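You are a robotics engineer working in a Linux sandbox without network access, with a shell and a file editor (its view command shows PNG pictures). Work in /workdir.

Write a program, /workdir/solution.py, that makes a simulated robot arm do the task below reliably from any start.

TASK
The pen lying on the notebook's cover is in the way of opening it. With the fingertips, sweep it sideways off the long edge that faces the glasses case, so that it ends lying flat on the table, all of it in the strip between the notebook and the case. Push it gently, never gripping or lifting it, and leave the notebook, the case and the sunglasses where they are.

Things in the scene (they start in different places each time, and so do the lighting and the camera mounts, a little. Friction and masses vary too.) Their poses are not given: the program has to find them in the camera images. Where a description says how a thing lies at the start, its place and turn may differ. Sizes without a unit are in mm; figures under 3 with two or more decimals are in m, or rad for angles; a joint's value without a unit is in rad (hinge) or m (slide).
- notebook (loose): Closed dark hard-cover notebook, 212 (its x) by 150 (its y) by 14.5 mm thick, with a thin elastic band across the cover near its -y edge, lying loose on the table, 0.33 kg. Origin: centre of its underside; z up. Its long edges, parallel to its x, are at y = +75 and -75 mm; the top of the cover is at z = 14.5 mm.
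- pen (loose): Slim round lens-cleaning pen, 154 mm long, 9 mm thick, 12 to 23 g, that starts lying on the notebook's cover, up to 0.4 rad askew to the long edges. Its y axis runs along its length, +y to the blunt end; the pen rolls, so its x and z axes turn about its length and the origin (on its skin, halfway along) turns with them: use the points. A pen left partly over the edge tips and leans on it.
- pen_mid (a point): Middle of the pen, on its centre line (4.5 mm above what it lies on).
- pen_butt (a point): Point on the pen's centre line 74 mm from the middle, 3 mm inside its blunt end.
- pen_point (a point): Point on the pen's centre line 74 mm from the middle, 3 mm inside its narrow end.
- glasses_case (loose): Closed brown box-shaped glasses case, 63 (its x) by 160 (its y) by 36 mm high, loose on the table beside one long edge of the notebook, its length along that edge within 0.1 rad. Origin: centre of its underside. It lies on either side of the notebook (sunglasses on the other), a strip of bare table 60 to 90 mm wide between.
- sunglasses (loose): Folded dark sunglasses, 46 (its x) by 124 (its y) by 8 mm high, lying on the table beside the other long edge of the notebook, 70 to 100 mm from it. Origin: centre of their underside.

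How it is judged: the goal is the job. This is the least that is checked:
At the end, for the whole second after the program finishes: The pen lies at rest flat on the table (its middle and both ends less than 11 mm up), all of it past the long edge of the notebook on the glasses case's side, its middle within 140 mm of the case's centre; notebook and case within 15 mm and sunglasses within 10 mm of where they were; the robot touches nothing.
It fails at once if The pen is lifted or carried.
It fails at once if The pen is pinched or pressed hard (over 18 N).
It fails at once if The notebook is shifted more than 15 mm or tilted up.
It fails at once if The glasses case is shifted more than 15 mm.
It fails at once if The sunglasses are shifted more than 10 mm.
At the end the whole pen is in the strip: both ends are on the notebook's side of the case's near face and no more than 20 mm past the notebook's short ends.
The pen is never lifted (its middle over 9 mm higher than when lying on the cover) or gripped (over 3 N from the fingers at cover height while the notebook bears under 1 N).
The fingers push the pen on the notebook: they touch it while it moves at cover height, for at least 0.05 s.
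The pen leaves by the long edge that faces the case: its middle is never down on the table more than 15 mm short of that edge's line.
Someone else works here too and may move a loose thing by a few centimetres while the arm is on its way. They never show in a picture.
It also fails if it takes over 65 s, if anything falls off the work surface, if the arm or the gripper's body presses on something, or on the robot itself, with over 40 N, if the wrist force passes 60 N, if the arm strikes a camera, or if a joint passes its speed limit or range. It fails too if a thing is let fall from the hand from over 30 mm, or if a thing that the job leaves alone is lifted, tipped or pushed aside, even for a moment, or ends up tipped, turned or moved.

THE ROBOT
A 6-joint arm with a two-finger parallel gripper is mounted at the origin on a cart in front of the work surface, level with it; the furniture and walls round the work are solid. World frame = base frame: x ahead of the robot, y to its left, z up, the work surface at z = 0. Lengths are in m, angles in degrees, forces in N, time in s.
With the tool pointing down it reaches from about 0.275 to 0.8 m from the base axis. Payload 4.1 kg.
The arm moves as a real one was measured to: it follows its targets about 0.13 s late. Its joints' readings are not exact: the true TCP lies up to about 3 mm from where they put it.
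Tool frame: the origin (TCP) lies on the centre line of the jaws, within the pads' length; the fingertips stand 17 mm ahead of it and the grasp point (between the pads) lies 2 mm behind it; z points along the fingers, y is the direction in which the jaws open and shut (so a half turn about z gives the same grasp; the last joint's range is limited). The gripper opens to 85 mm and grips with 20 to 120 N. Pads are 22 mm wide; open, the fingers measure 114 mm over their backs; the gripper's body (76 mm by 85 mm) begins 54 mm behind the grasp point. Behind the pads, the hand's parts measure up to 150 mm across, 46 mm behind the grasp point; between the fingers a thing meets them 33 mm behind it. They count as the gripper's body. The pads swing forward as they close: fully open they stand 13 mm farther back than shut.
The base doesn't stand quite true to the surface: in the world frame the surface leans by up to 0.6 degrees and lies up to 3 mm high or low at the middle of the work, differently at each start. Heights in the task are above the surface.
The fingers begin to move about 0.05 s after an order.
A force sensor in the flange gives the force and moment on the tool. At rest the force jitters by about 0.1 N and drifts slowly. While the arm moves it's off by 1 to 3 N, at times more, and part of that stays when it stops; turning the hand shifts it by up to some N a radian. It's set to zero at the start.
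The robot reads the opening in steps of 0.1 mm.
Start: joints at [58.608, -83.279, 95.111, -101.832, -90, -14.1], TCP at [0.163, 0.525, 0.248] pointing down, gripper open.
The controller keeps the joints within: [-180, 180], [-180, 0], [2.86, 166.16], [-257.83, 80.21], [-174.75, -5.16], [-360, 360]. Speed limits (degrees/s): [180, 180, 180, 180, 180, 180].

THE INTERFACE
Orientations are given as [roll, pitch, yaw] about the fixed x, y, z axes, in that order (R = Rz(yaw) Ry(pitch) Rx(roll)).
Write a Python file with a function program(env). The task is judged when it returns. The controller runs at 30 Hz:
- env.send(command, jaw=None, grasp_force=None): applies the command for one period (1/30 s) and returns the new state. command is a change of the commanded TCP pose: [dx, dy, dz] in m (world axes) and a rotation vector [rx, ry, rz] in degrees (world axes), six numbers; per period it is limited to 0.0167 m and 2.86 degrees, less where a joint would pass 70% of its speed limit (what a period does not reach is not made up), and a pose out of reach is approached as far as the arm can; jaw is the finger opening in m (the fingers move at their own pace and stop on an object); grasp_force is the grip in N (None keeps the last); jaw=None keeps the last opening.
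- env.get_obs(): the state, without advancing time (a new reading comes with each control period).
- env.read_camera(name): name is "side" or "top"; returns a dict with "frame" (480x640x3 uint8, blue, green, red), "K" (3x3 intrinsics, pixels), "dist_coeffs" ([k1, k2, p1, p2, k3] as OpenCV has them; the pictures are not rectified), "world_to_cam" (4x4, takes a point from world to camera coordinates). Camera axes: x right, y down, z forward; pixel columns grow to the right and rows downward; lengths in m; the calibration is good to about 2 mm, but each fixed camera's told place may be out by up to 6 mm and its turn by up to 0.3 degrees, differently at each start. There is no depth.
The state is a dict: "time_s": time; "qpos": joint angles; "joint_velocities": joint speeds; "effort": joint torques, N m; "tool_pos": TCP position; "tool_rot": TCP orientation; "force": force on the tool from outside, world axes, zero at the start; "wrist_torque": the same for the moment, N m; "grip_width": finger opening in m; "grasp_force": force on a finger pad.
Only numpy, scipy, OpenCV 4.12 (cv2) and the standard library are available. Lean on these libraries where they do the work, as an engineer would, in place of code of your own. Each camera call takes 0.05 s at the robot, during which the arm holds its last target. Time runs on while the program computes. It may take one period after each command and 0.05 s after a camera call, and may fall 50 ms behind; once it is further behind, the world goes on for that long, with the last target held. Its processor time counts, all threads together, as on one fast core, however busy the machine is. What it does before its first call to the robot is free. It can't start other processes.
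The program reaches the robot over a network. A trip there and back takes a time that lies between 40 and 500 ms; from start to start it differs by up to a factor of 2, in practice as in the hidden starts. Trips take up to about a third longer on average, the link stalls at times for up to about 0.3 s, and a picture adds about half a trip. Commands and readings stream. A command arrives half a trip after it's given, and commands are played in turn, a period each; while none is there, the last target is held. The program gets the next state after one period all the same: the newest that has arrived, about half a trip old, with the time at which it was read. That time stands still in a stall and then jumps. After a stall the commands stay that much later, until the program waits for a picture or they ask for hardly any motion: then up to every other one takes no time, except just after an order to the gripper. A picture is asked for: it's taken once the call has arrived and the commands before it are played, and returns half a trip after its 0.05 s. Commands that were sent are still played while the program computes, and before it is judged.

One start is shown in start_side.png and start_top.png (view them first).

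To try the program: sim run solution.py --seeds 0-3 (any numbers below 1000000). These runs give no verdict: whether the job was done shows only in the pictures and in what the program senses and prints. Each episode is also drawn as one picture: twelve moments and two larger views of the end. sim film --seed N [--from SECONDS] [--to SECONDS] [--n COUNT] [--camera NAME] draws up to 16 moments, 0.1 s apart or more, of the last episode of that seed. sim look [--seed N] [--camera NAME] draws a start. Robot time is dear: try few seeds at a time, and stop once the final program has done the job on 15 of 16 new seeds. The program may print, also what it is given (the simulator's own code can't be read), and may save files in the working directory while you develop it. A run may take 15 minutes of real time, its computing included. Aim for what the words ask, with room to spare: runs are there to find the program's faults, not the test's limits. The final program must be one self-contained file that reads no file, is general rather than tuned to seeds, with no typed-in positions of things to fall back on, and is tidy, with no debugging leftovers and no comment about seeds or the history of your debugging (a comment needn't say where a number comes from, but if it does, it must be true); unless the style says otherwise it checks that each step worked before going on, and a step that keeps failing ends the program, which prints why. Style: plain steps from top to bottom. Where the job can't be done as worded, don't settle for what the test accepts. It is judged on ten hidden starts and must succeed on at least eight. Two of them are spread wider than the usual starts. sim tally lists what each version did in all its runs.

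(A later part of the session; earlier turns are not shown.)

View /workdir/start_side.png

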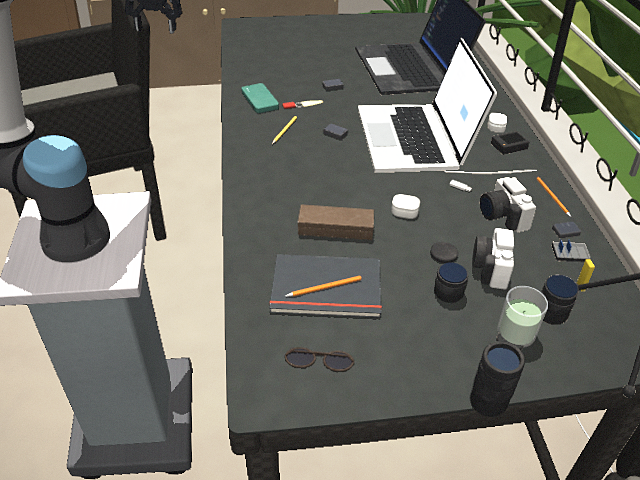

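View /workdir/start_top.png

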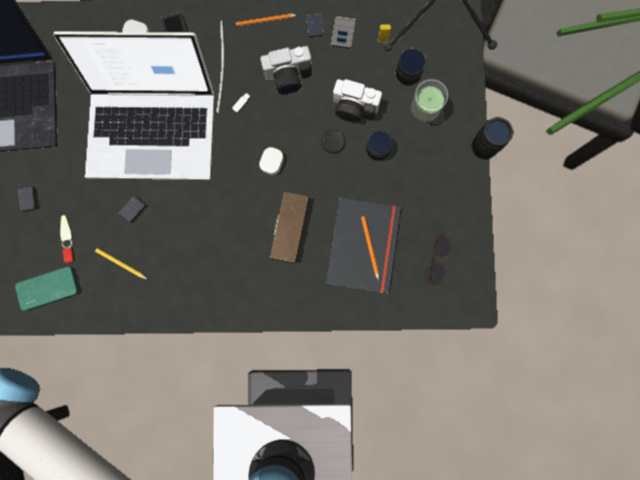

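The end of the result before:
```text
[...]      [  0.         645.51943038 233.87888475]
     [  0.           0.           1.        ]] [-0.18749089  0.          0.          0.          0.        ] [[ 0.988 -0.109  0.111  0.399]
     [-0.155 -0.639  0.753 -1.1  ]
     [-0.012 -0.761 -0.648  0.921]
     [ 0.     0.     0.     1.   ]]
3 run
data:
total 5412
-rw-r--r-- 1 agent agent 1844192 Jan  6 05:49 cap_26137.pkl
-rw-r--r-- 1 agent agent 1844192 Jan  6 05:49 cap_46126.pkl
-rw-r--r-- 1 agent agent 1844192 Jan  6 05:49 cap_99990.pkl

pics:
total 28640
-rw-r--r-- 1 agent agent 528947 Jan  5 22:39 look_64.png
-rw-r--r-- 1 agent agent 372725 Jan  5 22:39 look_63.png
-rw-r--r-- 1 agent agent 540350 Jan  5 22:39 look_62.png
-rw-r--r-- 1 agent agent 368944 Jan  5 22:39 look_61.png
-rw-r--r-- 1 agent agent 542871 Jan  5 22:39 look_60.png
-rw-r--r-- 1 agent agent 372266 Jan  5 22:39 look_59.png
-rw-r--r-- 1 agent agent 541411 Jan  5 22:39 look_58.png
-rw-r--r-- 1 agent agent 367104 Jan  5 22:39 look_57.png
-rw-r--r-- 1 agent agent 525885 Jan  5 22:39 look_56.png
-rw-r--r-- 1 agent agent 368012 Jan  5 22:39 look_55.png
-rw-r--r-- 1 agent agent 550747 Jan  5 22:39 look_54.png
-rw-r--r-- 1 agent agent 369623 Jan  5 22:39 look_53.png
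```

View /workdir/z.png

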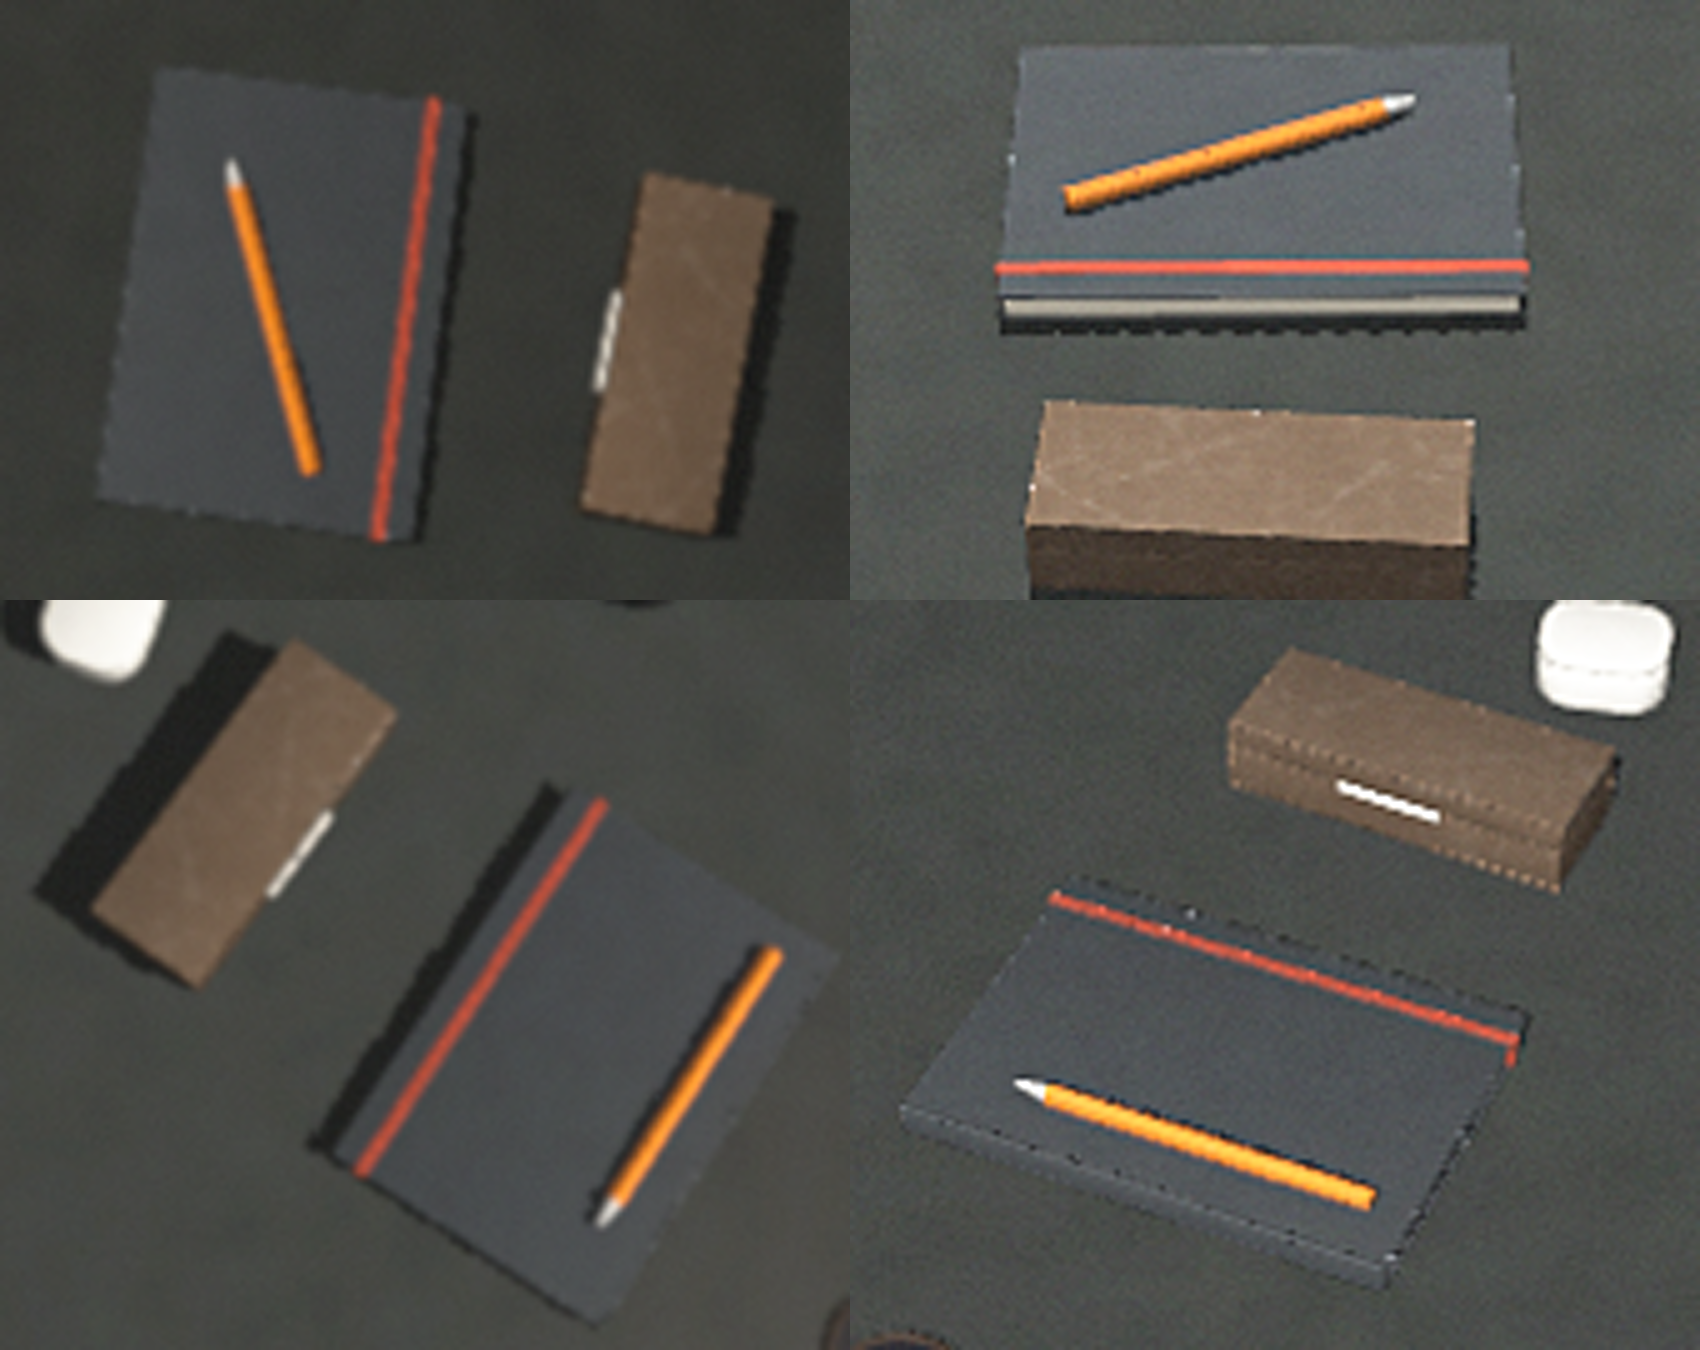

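```bash
cd /workdir; cat > st.py <<E
import cv2,numpy as np,pickle,glob
def rect(c,z,res=.001):
    xs=np.arange(.72,.25,-res); ys=np.arange(.2,-.55,-res)
    X,Y=np.meshgrid(xs,ys,indexing='ij'); P=np.c_[X.ravel(),Y.ravel(),np.full(X.size,z)]
    T=c['world_to_cam']; uv=cv2.projectPoints(P,cv2.Rodrigues(T[:3,:3])[0],T[:3,3],c['K'],c['dist_coeffs'])[0].reshape(*X.shape,2).astype('f4')
    return cv2.remap(c['frame'],uv,None,cv2.INTER_CUBIC)
rows=[]
for f in sorted(glob.glob('data/cap*')):
    d=pickle.load(open(f,'rb')); rows.append(np.hstack([rect(d[c],.0145) for c in('top','side')]))
cv2.imwrite('z.png',np.vstack(rows))
for c,(y0,y1,x0,x1) in dict(top=(150,322,150,480),side=(140,410,245,440)).items():
  for s in range(0,30,2):
    im=cv2.imread(f'looks/{c}_{s}.png')[y0:y1,x0:x1]; h=cv2.cvtColor(im,cv2.COLOR_BGR2HSV).astype(int); h[...,0]=(h[...,0]+90)%180-90
    m=((im[...,2].astype(int)-im[...,1])>12).astype('u1')
    n,l,st,_=cv2.connectedComponentsWithStats(m)
    print(c,s,end=' ')
    for i in range(1,n):
        if st[i,4]>150: print(st[i,4],np.percentile(h[l==i],[10,50,90],axis=0).T.astype(int).tolist(),end=' | ')
    print()
E
python3 st.py
```

View /workdir/z.png

```text
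top 0 413 [[1, 4, 5], [65, 141, 172], [91, 137, 166]] | 350 [[9, 13, 14], [92, 186, 214], [102, 181, 223]] | 1811 [[13, 14, 15], [83, 88, 91], [97, 101, 105]] | 
top 2 402 [[2, 4, 5], [75, 144, 175], [94, 138, 178]] | 1798 [[13, 14, 15], [87, 93, 96], [99, 105, 113]] | 353 [[10, 13, 15], [91, 189, 217], [93, 182, 238]] | 
top 4 1871 [[14, 14, 15], [85, 90, 93], [132, 139, 145]] | 429 [[1, 4, 5], [54, 141, 175], [113, 175, 225]] | 344 [[11, 15, 18], [73, 180, 208], [124, 215, 246]] | 
top 6 1765 [[12, 13, 14], [77, 82, 86], [125, 130, 134]] | 409 [[0, 3, 4], [55, 134, 167], [109, 165, 208]] | 338 [[9, 14, 16], [72, 176, 202], [121, 214, 240]] | 
top 8 1809 [[13, 14, 14], [97, 103, 106], [129, 137, 148]] | 747 [[4, 5, 17], [79, 166, 209], [117, 188, 241]] | 
top 10 274 [[13, 14, 15], [56, 57, 59], [159, 169, 172]] | 400 [[2, 4, 5], [66, 138, 171], [90, 132, 167]] | 342 [[9, 12, 14], [83, 180, 211], [98, 168, 220]] | 1814 [[12, 13, 14], [85, 90, 94], [99, 104, 113]] | 
top 12 396 [[1, 4, 5], [63, 140, 172], [107, 151, 197]] | 346 [[8, 13, 15], [76, 184, 213], [111, 204, 242]] | 1780 [[13, 14, 15], [82, 87, 90], [115, 122, 128]] | 
top 14 415 [[1, 4, 5], [65, 142, 174], [94, 140, 181]] | 352 [[8, 13, 14], [81, 183, 215], [105, 183, 233]] | 1866 [[13, 13, 14], [87, 92, 95], [107, 115, 126]] | 
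top 16 404 [[2, 4, 5], [59, 143, 173], [107, 165, 206]] | 1765 [[14, 14, 15], [85, 90, 93], [122, 126, 131]] | 333 [[10, 14, 16], [80, 186, 211], [119, 208, 243]] | 
top 18 402 [[2, 4, 5], [65, 142, 174], [93, 143, 179]] | 336 [[9, 13, 14], [92, 179, 214], [108, 179, 231]] | 1781 [[13, 14, 15], [87, 91, 95], [104, 109, 115]] | 
top 20 1796 [[13, 14, 15], [80, 85, 88], [104, 112, 119]] | 408 [[2, 4, 5], [58, 137, 169], [93, 145, 181]] | 350 [[10, 13, 15], [98, 181, 206], [87, 184, 250]] | 
top 22 418 [[1, 4, 5], [57, 141, 176], [112, 175, 224]] | 352 [[10, 14, 17], [75, 184, 210], [117, 212, 247]] | 1779 [[13, 13, 14], [90, 95, 98], [129, 138, 146]] | 
top 24 426 [[-1, 3, 5], [54, 137, 170], [116, 182, 228]] | 341 [[12, 16, 18], [80, 177, 204], [123, 208, 244]] | 1887 [[13, 13, 14], [81, 87, 91], [136, 143, 147]] | 
top 26 1724 [[13, 14, 15], [76, 81, 84], [111, 118, 126]] | 397 [[-1, 3, 4], [61, 137, 168], [102, 150, 189]] | 339 [[8, 13, 15], [72, 180, 209], [108, 191, 235]] | 
top 28 1823 [[13, 13, 14], [77, 81, 84], [114, 118, 122]] | 361 [[8, 13, 15], [76, 183, 212], [110, 202, 240]] | 422 [[-2, 3, 4], [61, 137, 171], [99, 156, 194]] | 
side 0 1414 [[12, 14, 15], [70, 76, 81], [131, 137, 144]] | 336 [[2, 4, 5], [85, 146, 173], [136, 206, 252]] | 404 [[11, 14, 18], [124, 182, 199], [95, 241, 255]] | 
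side 2 358 [[11, 14, 18], [123, 178, 197], [112, 236, 255]] | 323 [[1, 4, 6], [105, 152, 167], [173, 237, 255]] | 2212 [[12, 14, 15], [71, 77, 83], [147, 153, 161]] | 
side 4 1248 [[13, 14, 16], [77, 83, 89], [121, 132, 138]] | 354 [[10, 14, 19], [122, 180, 194], [78, 222, 255]] | 342 [[2, 4, 5], [74, 155, 179], [122, 198, 244]] | 
side 6 1163 [[11, 13, 14], [69, 75, 81], [115, 126, 132]] | 278 [[0, 3, 4], [74, 142, 166], [122, 176, 223]] | 325 [[9, 14, 19], [119, 183, 204], [85, 222, 255]] | 
side 8 258 [[10, 13, 18], [131, 184, 195], [78, 232, 255]] | 274 [[4, 5, 6], [75, 154, 176], [111, 198, 251]] | 1729 [[13, 14, 15], [89, 96, 102], [112, 140, 147]] | 
side 10 1368 [[12, 14, 16], [78, 86, 93], [74, 112, 119]] | 314 [[11, 13, 14], [105, 185, 192], [101, 212, 255]] | 318 [[4, 5, 7], [70, 143, 169], [100, 160, 197]] | 
side 12 842 [[12, 14, 16], [72, 79, 85], [115, 120, 127]] | 262 [[12, 15, 20], [130, 180, 207], [62, 217, 255]] | 272 [[0, 4, 5], [58, 143, 166], [103, 168, 214]] | 
side 14 255 [[3, 4, 5], [71, 147, 161], [116, 183, 210]] | 285 [[11, 13, 18], [114, 187, 206], [93, 241, 255]] | 2349 [[12, 14, 15], [80, 86, 94], [72, 125, 132]] | 
side 16 277 [[3, 4, 5], [69, 147, 167], [119, 192, 237]] | 311 [[10, 15, 23], [119, 178, 211], [86, 234, 255]] | 1893 [[13, 14, 15], [80, 86, 92], [130, 139, 146]] | 
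side 18 1263 [[12, 14, 15], [79, 85, 90], [117, 131, 137]] | 281 [[11, 13, 16], [129, 189, 203], [91, 237, 255]] | 311 [[2, 4, 5], [98, 156, 179], [134, 186, 245]] | 
side 20 2062 [[12, 14, 15], [70, 78, 86], [107, 118, 128]] | 325 [[2, 4, 5], [78, 142, 171], [114, 173, 216]] | 387 [[8, 17, 22], [107, 175, 197], [130, 255, 255]] | 
side 22 329 [[3, 4, 5], [75, 151, 173], [133, 211, 254]] | 410 [[10, 14, 23], [107, 173, 192], [97, 238, 255]] | 2683 [[12, 14, 15], [81, 87, 92], [139, 145, 153]] | 
side 24 1235 [[12, 14, 15], [73, 80, 85], [128, 138, 145]] | 288 [[2, 4, 5], [79, 150, 174], [132, 193, 249]] | 301 [[10, 16, 21], [128, 182, 204], [93, 232, 255]] | 
side 26 1266 [[12, 14, 16], [70, 77, 82], [122, 129, 136]] | 370 [[11, 14, 21], [114, 180, 209], [83, 240, 255]] | 329 [[-1, 4, 5], [56, 161, 179], [114, 214, 247]] | 
side 28 235 [[1, 3, 5], [73, 143, 157], [116, 178, 209]] | 292 [[11, 14, 20], [101, 180, 207], [90, 235, 255]] | 1671 [[12, 14, 15], [65, 71, 77], [116, 122, 128]] |
```

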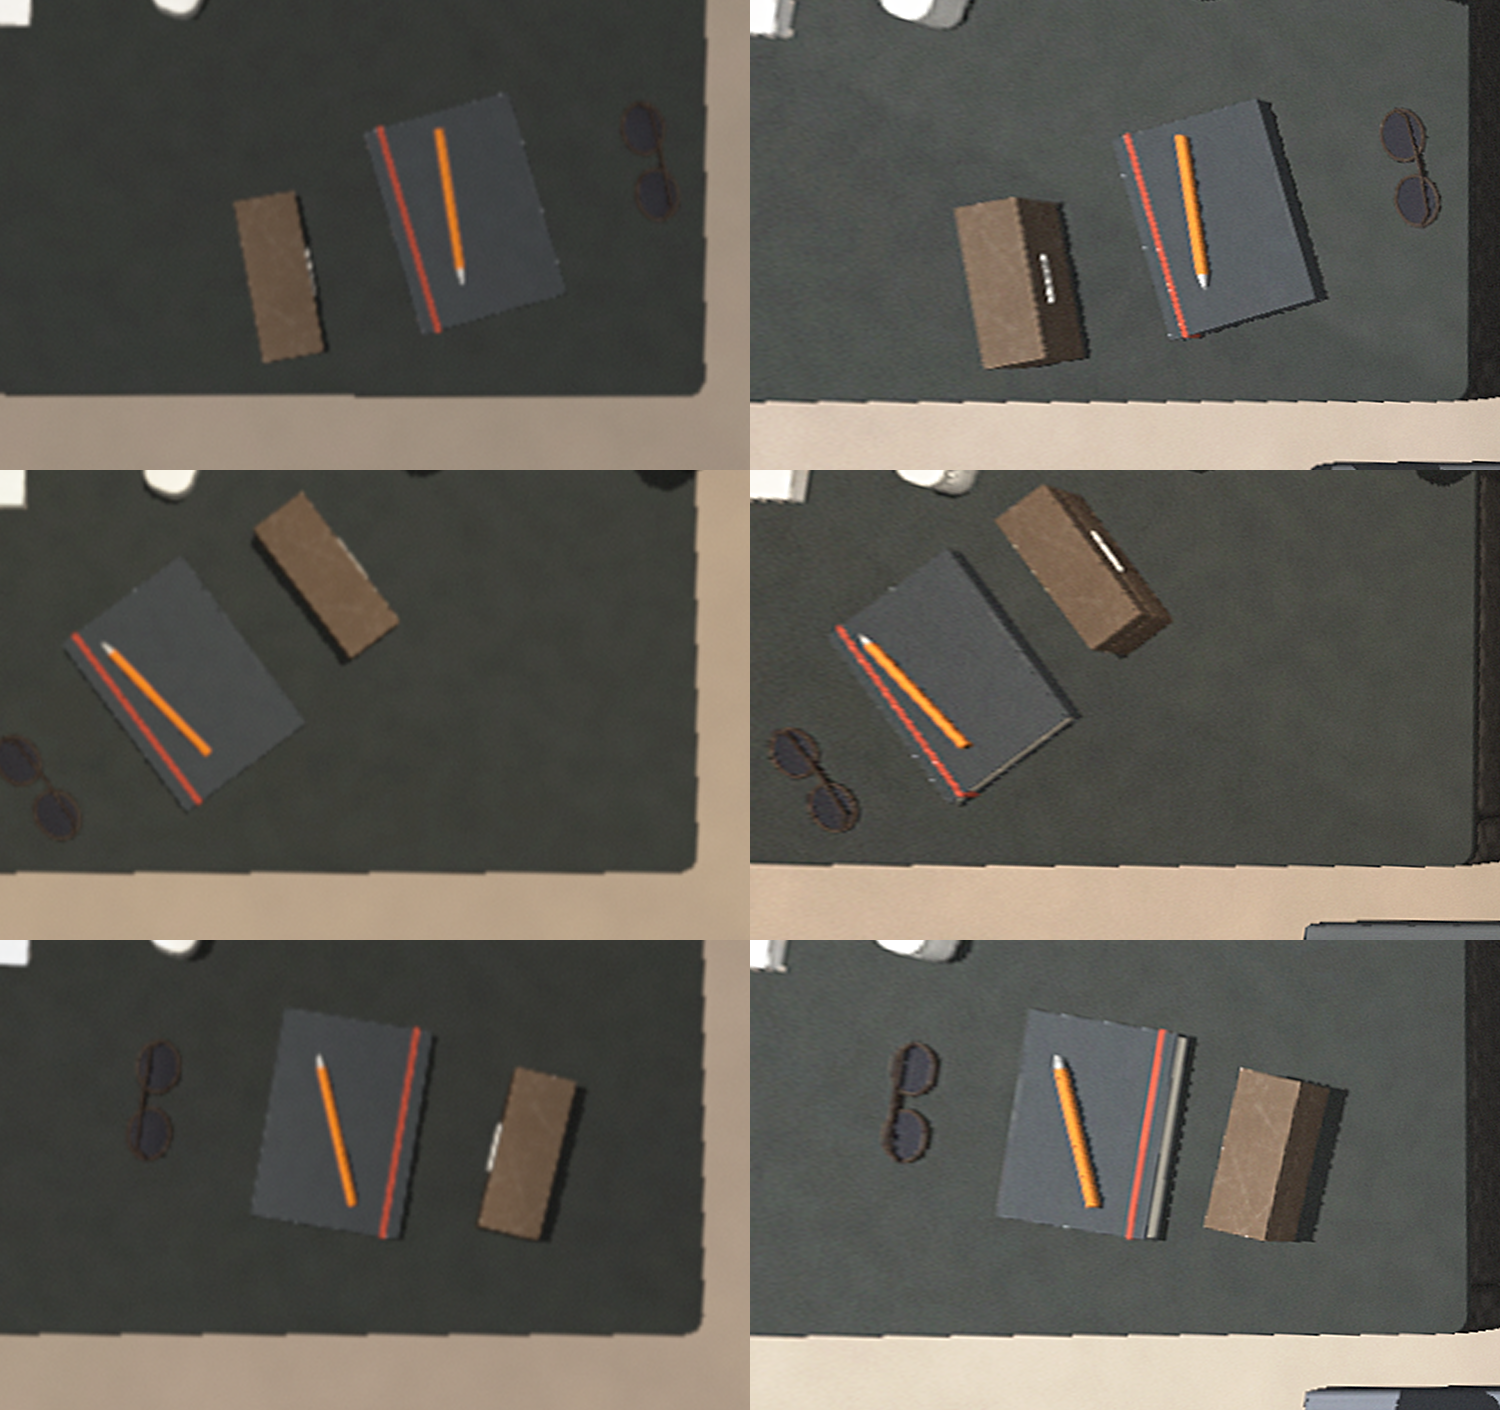

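```bash
cd /workdir; cat > solution.py <<'E'
"""Sweep the pen off the notebook into the strip beside the glasses case.

The half-open fingers act as a two-pronged rake. They feel for the cover, come
down behind the pen, steer it parallel to the long edge and push it over.
Lengths are in m, angles in rad, forces in N.
"""
from collections import namedtuple

import cv2
import numpy as np
from scipy.spatial.transform import Rotation

DT = 1 / 30

# The things.
BOOK_HALF_LENGTH, BOOK_HALF_WIDTH, COVER_Z = 0.106, 0.075, 0.0145
BAND_OFFSET = 0.058         # from the notebook's centre line to the band
PEN_HALF_LENGTH, PEN_RADIUS = 0.077, 0.0045
PEN_NIB = 0.014             # length of the white narrow end
CASE_HALF_WIDTH, CASE_Z = 0.0315, 0.036

# The rake.
JAW = 0.060
TIP = 0.012                 # fingertips ahead of the TCP at that opening
PAD_HALF_WIDTH = 0.011
CONTACT = PAD_HALF_WIDTH + PEN_RADIUS   # from the TCP to a pushed pen's axis
STANDOFF = CONTACT + 0.018  # the same when coming down, allowing for camera error
CLEARANCE = 0.0022          # fingertips above the cover while sweeping
HOVER_Z = 0.060
SWEEP_SPEED = 0.025

Bar = namedtuple("Bar", "centre axis length width")


class StepFailed(Exception):
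    """A step did not have the result it should have."""


def unit(angle):
    return np.array([np.cos(angle), np.sin(angle)])


def left_of(v):
    return np.array([-v[1], v[0]])


def towards(v, reference):
    """v or -v, whichever points the way of the reference."""
    return v if v @ reference >= 0 else -v


# ---------------------------------------------------------------- seeing

class View:
    """One picture, with its geometry and the colours of interest."""

    def __init__(self, shot):
        self.image, self.K, self.dist = shot["frame"], shot["K"], shot["dist_coeffs"]
        self.R, self.t = shot["world_to_cam"][:3, :3], shot["world_to_cam"][:3, 3]
        hsv = cv2.cvtColor(self.image, cv2.COLOR_BGR2HSV)
        self.orange = cv2.inRange(hsv, (9, 140, 110), (28, 255, 255))
        self.red = (cv2.inRange(hsv, (0, 100, 80), (7, 255, 255))
                    | cv2.inRange(hsv, (175, 100, 80), (180, 255, 255)))
        self.brown = cv2.inRange(hsv, (8, 55, 45), (19, 135, 255))

    def to_world(self, pixels, z):
        """Where the pixels' rays meet the level z."""
        rays = cv2.undistortPoints(np.float64(pixels).reshape(-1, 1, 2), self.K, self.dist)
        rays = np.c_[rays[:, 0], np.ones(len(rays))] @ self.R
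        eye = -self.R.T @ self.t
        return eye[:2] + rays[:, :2] * ((z - eye[2]) / rays[:, 2:])

    def colours(self, points, z):
        """Blue, green and red at the given points of the level z."""
        points = np.c_[points, np.full(len(points), z)]
        pixels, _ = cv2.projectPoints(points, cv2.Rodrigues(self.R)[0], self.t, self.K, self.dist)
        return cv2.remap(self.image, np.float32(pixels), None, cv2.INTER_LINEAR)[:, 0].astype(float)

    def blobs(self, mask, z):
        """The mask's patches as points on the level z, largest first."""
        _, labels, stats, _ = cv2.connectedComponentsWithStats(mask)
        found = []
        for label, (x, y, w, h, area) in enumerate(stats):
            if label and 30 < area < 5000:
                rows, cols = np.nonzero(labels[y:y + h, x:x + w] == label)
                found.append(self.to_world(np.c_[cols + x, rows + y], z))
        return sorted(found, key=len, reverse=True)


def fit_bar(points):
    line = cv2.fitLine(np.float32(points), cv2.DIST_L2, 0, 1e-4, 1e-3).ravel().astype(float)
    axis, mean = line[:2], line[2:]
    along, across = (points - mean) @ axis, (points - mean) @ left_of(axis)
    centre = mean + axis * (along.max() + along.min()) / 2
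    return Bar(centre, axis, np.ptp(along), np.sqrt(12) * across.std())


def find_notebook(view):
    """The red band runs the notebook's length; the bluish cover lies to one side of it."""
    for blob in view.blobs(view.red, COVER_Z):
        band = fit_bar(blob)
        if band.length < 0.06 or band.width > 0.015:
            continue
        red = view.to_world(cv2.findNonZero(view.red), COVER_Z)
        for _ in range(2):      # the pen may hide a piece of the band: join the parts
            offset = red - band.centre
            band = fit_bar(red[(abs(offset @ left_of(band.axis)) < 0.006)
                               & (abs(offset @ band.axis) < 0.2)])
        if abs(band.length - 2 * BOOK_HALF_LENGTH) > 0.02:
            continue

        def blueness(centre):
            patch = [centre + a * band.axis + b * left_of(band.axis)
                     for a in np.linspace(-0.09, 0.09, 15) for b in np.linspace(-0.03, 0.03, 7)]
            blue, green, _ = view.colours(patch, COVER_Z).T
            return np.median(blue / (green + 1))

        centre = max((band.centre + s * BAND_OFFSET * left_of(band.axis) for s in (1, -1)),
                     key=blueness)
        return Bar(centre, band.axis, 2 * BOOK_HALF_LENGTH, 2 * BOOK_HALF_WIDTH)
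    return None


def find_pen(view, book, z):
    """The orange barrel on or beside the notebook, plus the nib at its whiter end."""
    for bar in map(fit_bar, view.blobs(view.orange, z)):
        if (0.11 < bar.length < 0.165 and bar.width < 0.02
                and np.linalg.norm(bar.centre - book.centre) < 0.22):
            beyond = bar.length / 2 + np.linspace(0.002, 0.010, 5)[:, None]
            axis = max((bar.axis, -bar.axis),
                       key=lambda a: view.colours(bar.centre + beyond * a, z)[:, 0].mean())
            return Bar(bar.centre + axis * PEN_NIB / 2, axis, 2 * PEN_HALF_LENGTH, bar.width)
    return None


def find_case(view, book):
    """The brown lid beside the notebook. Cutting along edges parts it from the brownish floor."""
    edges = cv2.morphologyEx(view.image[..., 2], cv2.MORPH_GRADIENT, np.ones((3, 3)))
    for mask in (view.brown * (edges < 25), view.brown):
        for bar in map(fit_bar, view.blobs(mask, CASE_Z)):
            if (0.13 < bar.length < 0.19 and 0.04 < bar.width < 0.085
                    and np.linalg.norm(bar.centre - book.centre) < 0.3):
                return bar
    return None


class Scene:
    """What both cameras show while the arm is out of the way.

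    Notebook coordinates are (along, out): along the long edges, and out towards the case.
    """

    def __init__(self, env):
        top, self.side = View(env.read_camera("top")), View(env.read_camera("side"))
        book = find_notebook(top)
        if book is None:
            raise StepFailed("cannot see the notebook")
        case, pen = find_case(top, book), find_pen(top, book, COVER_Z + PEN_RADIUS)
        if case is None or pen is None:
            raise StepFailed("cannot see the " + ("pen" if pen is None else "glasses case"))

        # Places relative to the notebook come from one picture, so that camera's error cancels.
        out = towards(left_of(book.axis), case.centre - book.centre)
        self.axes = np.array([-left_of(out), out])
        self.pen, self.case = (
            bar._replace(centre=self.axes @ (bar.centre - book.centre),
                         axis=towards(self.axes @ bar.axis, unit(0))) for bar in (pen, case))
        self.pen_ends = self.pen.centre + np.outer((-1, 1), PEN_HALF_LENGTH * self.pen.axis)
        self.skew = np.arctan2(self.pen.axis[1], self.pen.axis[0])

        # The notebook's own place is averaged over both cameras.
        self.origin = book.centre
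        second = find_notebook(self.side)
        if second is not None and np.linalg.norm(second.centre - book.centre) < 0.03:
            self.origin = 0.55 * book.centre + 0.45 * second.centre

    def pose(self, point, z, skew):
        """Tool pose (x, y, z, yaw) at a notebook point, the fingers' line askew to the long edges."""
        ahead = towards(self.axes[0], unit(0))
        yaw = np.arctan2(ahead[1], ahead[0]) + np.pi / 2 + skew
        return np.r_[self.origin + point @ self.axes, z, yaw]


# ---------------------------------------------------------------- moving

class Arm:
    """Streams poses (x, y, z, yaw) with the tool pointing down."""

    def __init__(self, env):
        self.env = env
        self.state = env.get_obs()
        self.target = np.r_[self.state["tool_pos"], np.radians(self.state["tool_rot"][2])]
        self.home = self.target.copy()

    def send(self, pose):
        step = pose - self.target
        self.state = self.env.send([*step[:3], 0, 0, np.degrees(step[3])], jaw=JAW, grasp_force=20)
        self.target = np.array(pose)

    def settle(self):
        """Wait until the readings show the arm at rest on its target."""
        for _ in range(90):
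            self.send(self.target)
            if (np.linalg.norm(self.state["tool_pos"] - self.target[:3]) < 0.0006
                    and abs(self.state["joint_velocities"]).max() < 0.6):
                return
        raise StepFailed("the arm did not reach its target")

    def resting_force(self):
        self.settle()
        readings = []
        for _ in range(6):
            self.send(self.target)
            readings.append(self.state["force"])
        return np.mean(readings[2:], axis=0)

    def move(self, goal, speed=0.3):
        """Move smoothly, on an arc about the base so as to stay within reach."""
        start, end = (np.r_[np.hypot(p[0], p[1]), np.arctan2(p[1], p[0]), p[2:]]
                      for p in (self.target, goal))
        change = end - start
        distance = np.linalg.norm(change[:3] * (1, max(start[0], end[0]), 1))
        duration = max(np.pi / 2 * distance / speed, 1.4 * abs(change[3]), 0.3)
        for phase in np.linspace(0, np.pi, int(duration / DT) + 2)[1:]:
            radius, bearing, z, yaw = start + change * (1 - np.cos(phase)) / 2
            self.send(np.r_[radius * unit(bearing), z, yaw])

    def move_to_height(self, z, speed=0.1):
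        self.move(np.r_[self.target[:2], z, self.target[3]], speed)

    def feel_down(self, lowest):
        """Creep down to a height. Returns the TCP's height at a touch, or None if there is none."""
        rest = self.resting_force()
        for _ in range(450):
            z = self.state["tool_pos"][2]
            if self.state["force"][2] - rest[2] > 4.0:
                return z
            if z < lowest + 0.0003:
                return None
            # Keeping the target close to the last reading bounds the force however late that is.
            pose = self.target.copy()
            pose[2] = min(pose[2], max(pose[2] - 0.003 * DT, z - 0.001, lowest))
            self.send(pose)
        raise StepFailed("the fingers did not come down")


def sweep_path(scene):
    """Rake places and skews, a period apart, that square the pen up and push it over the edge."""
    step = SWEEP_SPEED * DT
    skew = scene.skew
    pen = scene.pen.centre.copy()
    path = [(pen - d * left_of(unit(skew)), skew) for d in np.arange(STANDOFF, CONTACT, -step)]
    while pen[1] < BOOK_HALF_WIDTH + 0.018:
        skew -= np.clip(skew, -step / 0.04, step / 0.04)
        pen = pen + step * left_of(unit(skew))
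        path.append((pen - CONTACT * left_of(unit(skew)), skew))
    return path


def program(env):
    arm = Arm(env)
    scene = Scene(env)
    print(scene.origin, scene.pen, scene.case, scene.skew)
    normal = left_of(scene.pen.axis)
    spot = min((scene.pen.centre + s * STANDOFF * normal for s in (1, -1)), key=lambda p: abs(p[1]))
    arm.move(scene.pose(spot, 0.10, scene.skew), 0.4)
    arm.move_to_height(HOVER_Z)
    env.read_camera("side"); env.read_camera("top")
    arm.move_to_height(COVER_Z + TIP + 0.010)
    z = arm.feel_down(COVER_Z + TIP - 0.010)
    print("touch", z)
    arm.move_to_height(HOVER_Z)
    path = sweep_path(scene)
    arm.move(scene.pose(path[0][0], HOVER_Z, scene.skew))
    arm.move_to_height(z + CLEARANCE, 0.05)
    rest = arm.resting_force()
    env.read_camera("side")
    for p, s in path:
        arm.send(scene.pose(p, z + CLEARANCE, s))
        if np.linalg.norm(arm.state["force"] - rest) > 8:
            print("force"); break
    arm.move_to_height(0.1)
    arm.move(arm.home, 0.4)
    scene = Scene(env)
    print(scene.origin, scene.pen, scene.case, scene.skew)
E
cat > hook.py <<'E'

_program = program
class _Env:
    def __init__(s, e): s.e=e; s.log=[]; s.pics=[]; s.c=np.zeros(6)
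    def send(s, c, **k):
        o=s.e.send(c, **k); s.c=s.c+c; s.log.append((s.c,o)); return o
    def get_obs(s): return s.e.get_obs()
    def read_camera(s,n):
        d=s.e.read_camera(n); s.pics.append((n,len(s.log),s.e.get_obs()['time_s'],d)); return d
def program(env):
    import pickle
    e=_Env(env)
    try: _program(e)
    finally:
        name='data/run_%d.pkl'%(abs(e.pics[0][3]['world_to_cam'].sum())*1e7%1e6)
        pickle.dump((e.log,e.pics),open(name,'wb')); print(name)
E
cat > dev.sh <<'E'
cat solution.py hook.py > dev.py; sim run dev.py --seeds $1 | tee last.txt
awk '/^seed/{s=$2; sub(":","",s)} /data\/run_/{system("mv "$1" data/s"s".pkl")}' last.txt
E
cat > vt.py <<'E'
import pickle,glob,cv2,numpy as np,sys,time
from solution import *
np.set_printoptions(precision=1,suppress=True)
d=pickle.load(open(sorted(glob.glob('data/cap*'))[0],'rb'))
class E:
    def __init__(s,i): s.i=i
    def read_camera(s,n): return dict(d[n],frame=cv2.imread(f'looks/{n}_{s.i}.png'))
for i in range(int(sys.argv[1]),int(sys.argv[2])):
    try:
        t=time.process_time();s=Scene(E(i));t=time.process_time()-t; b=find_notebook(s.side)
        print(i,s.origin*1e3,'pen',s.pen.centre*1e3,round(s.skew,2),'case',round(s.case.centre[0]*1e3),'gap',round(s.case.centre[1]*1e3-106.5),round(s.case.axis[1],2),round(s.case.length*1e3),round(s.case.width*1e3),b is not None, b is not None and find_pen(s.side,b,.019) is not None,round(t,3))
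    except StepFailed as e: print(i,'FAIL',e)
E
python3 vt.py 0 30
```

```text
0 [ 503.9 -263. ] pen [12.  11.9] -0.13 case -10 gap 89 -0.1 155 55 True True 0.062
1 [529.3  41.6] pen [ -3.6 -30.3] 0.12 case 2 gap 73 0.0 155 53 True True 0.033
2 [ 554.5 -128.2] pen [ 8.5 -4.5] 0.39 case 2 gap 76 -0.07 152 53 True True 0.032
3 [503.6 -53.5] pen [13.9 -4.9] 0.75 case 2 gap 78 0.0 154 54 True True 0.033
4 [ 496.3 -135.3] pen [11.4  3.7] 0.49 case 11 gap 81 -0.01 154 54 True True 0.032
5 [546.7 -66.6] pen [-11.   13.1] -0.47 case 2 gap 70 -0.06 150 53 True True 0.037
6 [530.1 -85.6] pen [ 3.  28.7] -0.12 case 15 gap 71 0.07 152 53 True True 0.034
7 [584.6 -57.4] pen [-9.2 23.9] -0.28 case 11 gap 83 -0.04 155 54 True True 0.037
8 [515.2  71.3] pen [-16.4  27.5] 0.23 case 9 gap 85 -0.05 151 52 True True 0.033
9 [ 529.2 -124.2] pen [25.5 -1.6] 0.69 case 14 gap 73 -0.08 151 52 True True 0.036
10 [519.8   7.3] pen [  1.7 -17.5] 0.32 case -1 gap 84 -0.03 154 54 True True 0.031
11 [ 563.5 -128. ] pen [ 21.9 -11.7] 0.6 case 12 gap 83 -0.0 154 55 True True 0.033
12 [540.4  77.6] pen [18.8  0.9] -0.29 case 12 gap 82 0.01 152 54 True True 0.033
13 [569.2 -94. ] pen [3.7 9. ] 0.77 case 12 gap 90 0.06 155 54 True True 0.035
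14 [544.3  38.3] pen [-16.    9.7] 0.61 case -3 gap 82 -0.09 154 53 True True 0.03
15 [509.9 -63. ] pen [  6.7 -14.9] -0.41 case -1 gap 90 0.07 154 54 True True 0.036
16 [566.9 -25.5] pen [-8.8  2.9] 0.16 case -13 gap 82 0.03 152 53 True True 0.034
17 [ 596.1 -105.2] pen [30.4  4. ] 0.88 case 7 gap 73 0.02 157 55 True True 0.037
18 [ 546.1 -127.5] pen [-14.2  29.8] 0.38 case 0 gap 69 0.05 151 52 True True 0.036
19 [533.8  52.4] pen [6.4 8.4] 0.08 case -6 gap 83 -0.01 151 53 True True 0.037
20 [ 528.9 -176. ] pen [ 13.1 -48.2] 0.0 case 8 gap 87 -0.04 153 54 True True 0.034
21 [516.8  24.7] pen [ -4.  -19.3] -0.31 case -15 gap 84 0.03 152 53 True True 0.036
22 [ 537.1 -241.3] pen [ 2.3 31.5] 0.23 case -13 gap 77 -0.09 150 52 True True 0.033
23 [ 613.3 -137.4] pen [ 0.9 38.1] -0.03 case 5 gap 75 -0.03 152 52 True True 0.034
24 [ 580.6 -135.9] pen [-11.  -17.4] 0.36 case -14 gap 90 -0.02 153 53 True True 0.035
25 [ 545.5 -143.5] pen [  3.2 -19. ] 0.28 case 4 gap 75 0.08 152 54 True True 0.041
26 [ 547.8 -170.8] pen [ 15.9 -13.8] 0.15 case 2 gap 71 -0.03 152 53 True True 0.032
27 [ 548.3 -134.7] pen [ 7.5 -8.5] -0.45 case -6 gap 83 -0.06 151 54 True True 0.03
28 [495.9  64.5] pen [-23.3  -3.6] -0.36 case 1 gap 86 0.07 154 53 True True 0.031
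29 [487.7   0.4] pen [10.8 23.8] -0.25 case -15 gap 73 0.02 152 53 True True 0.034
```

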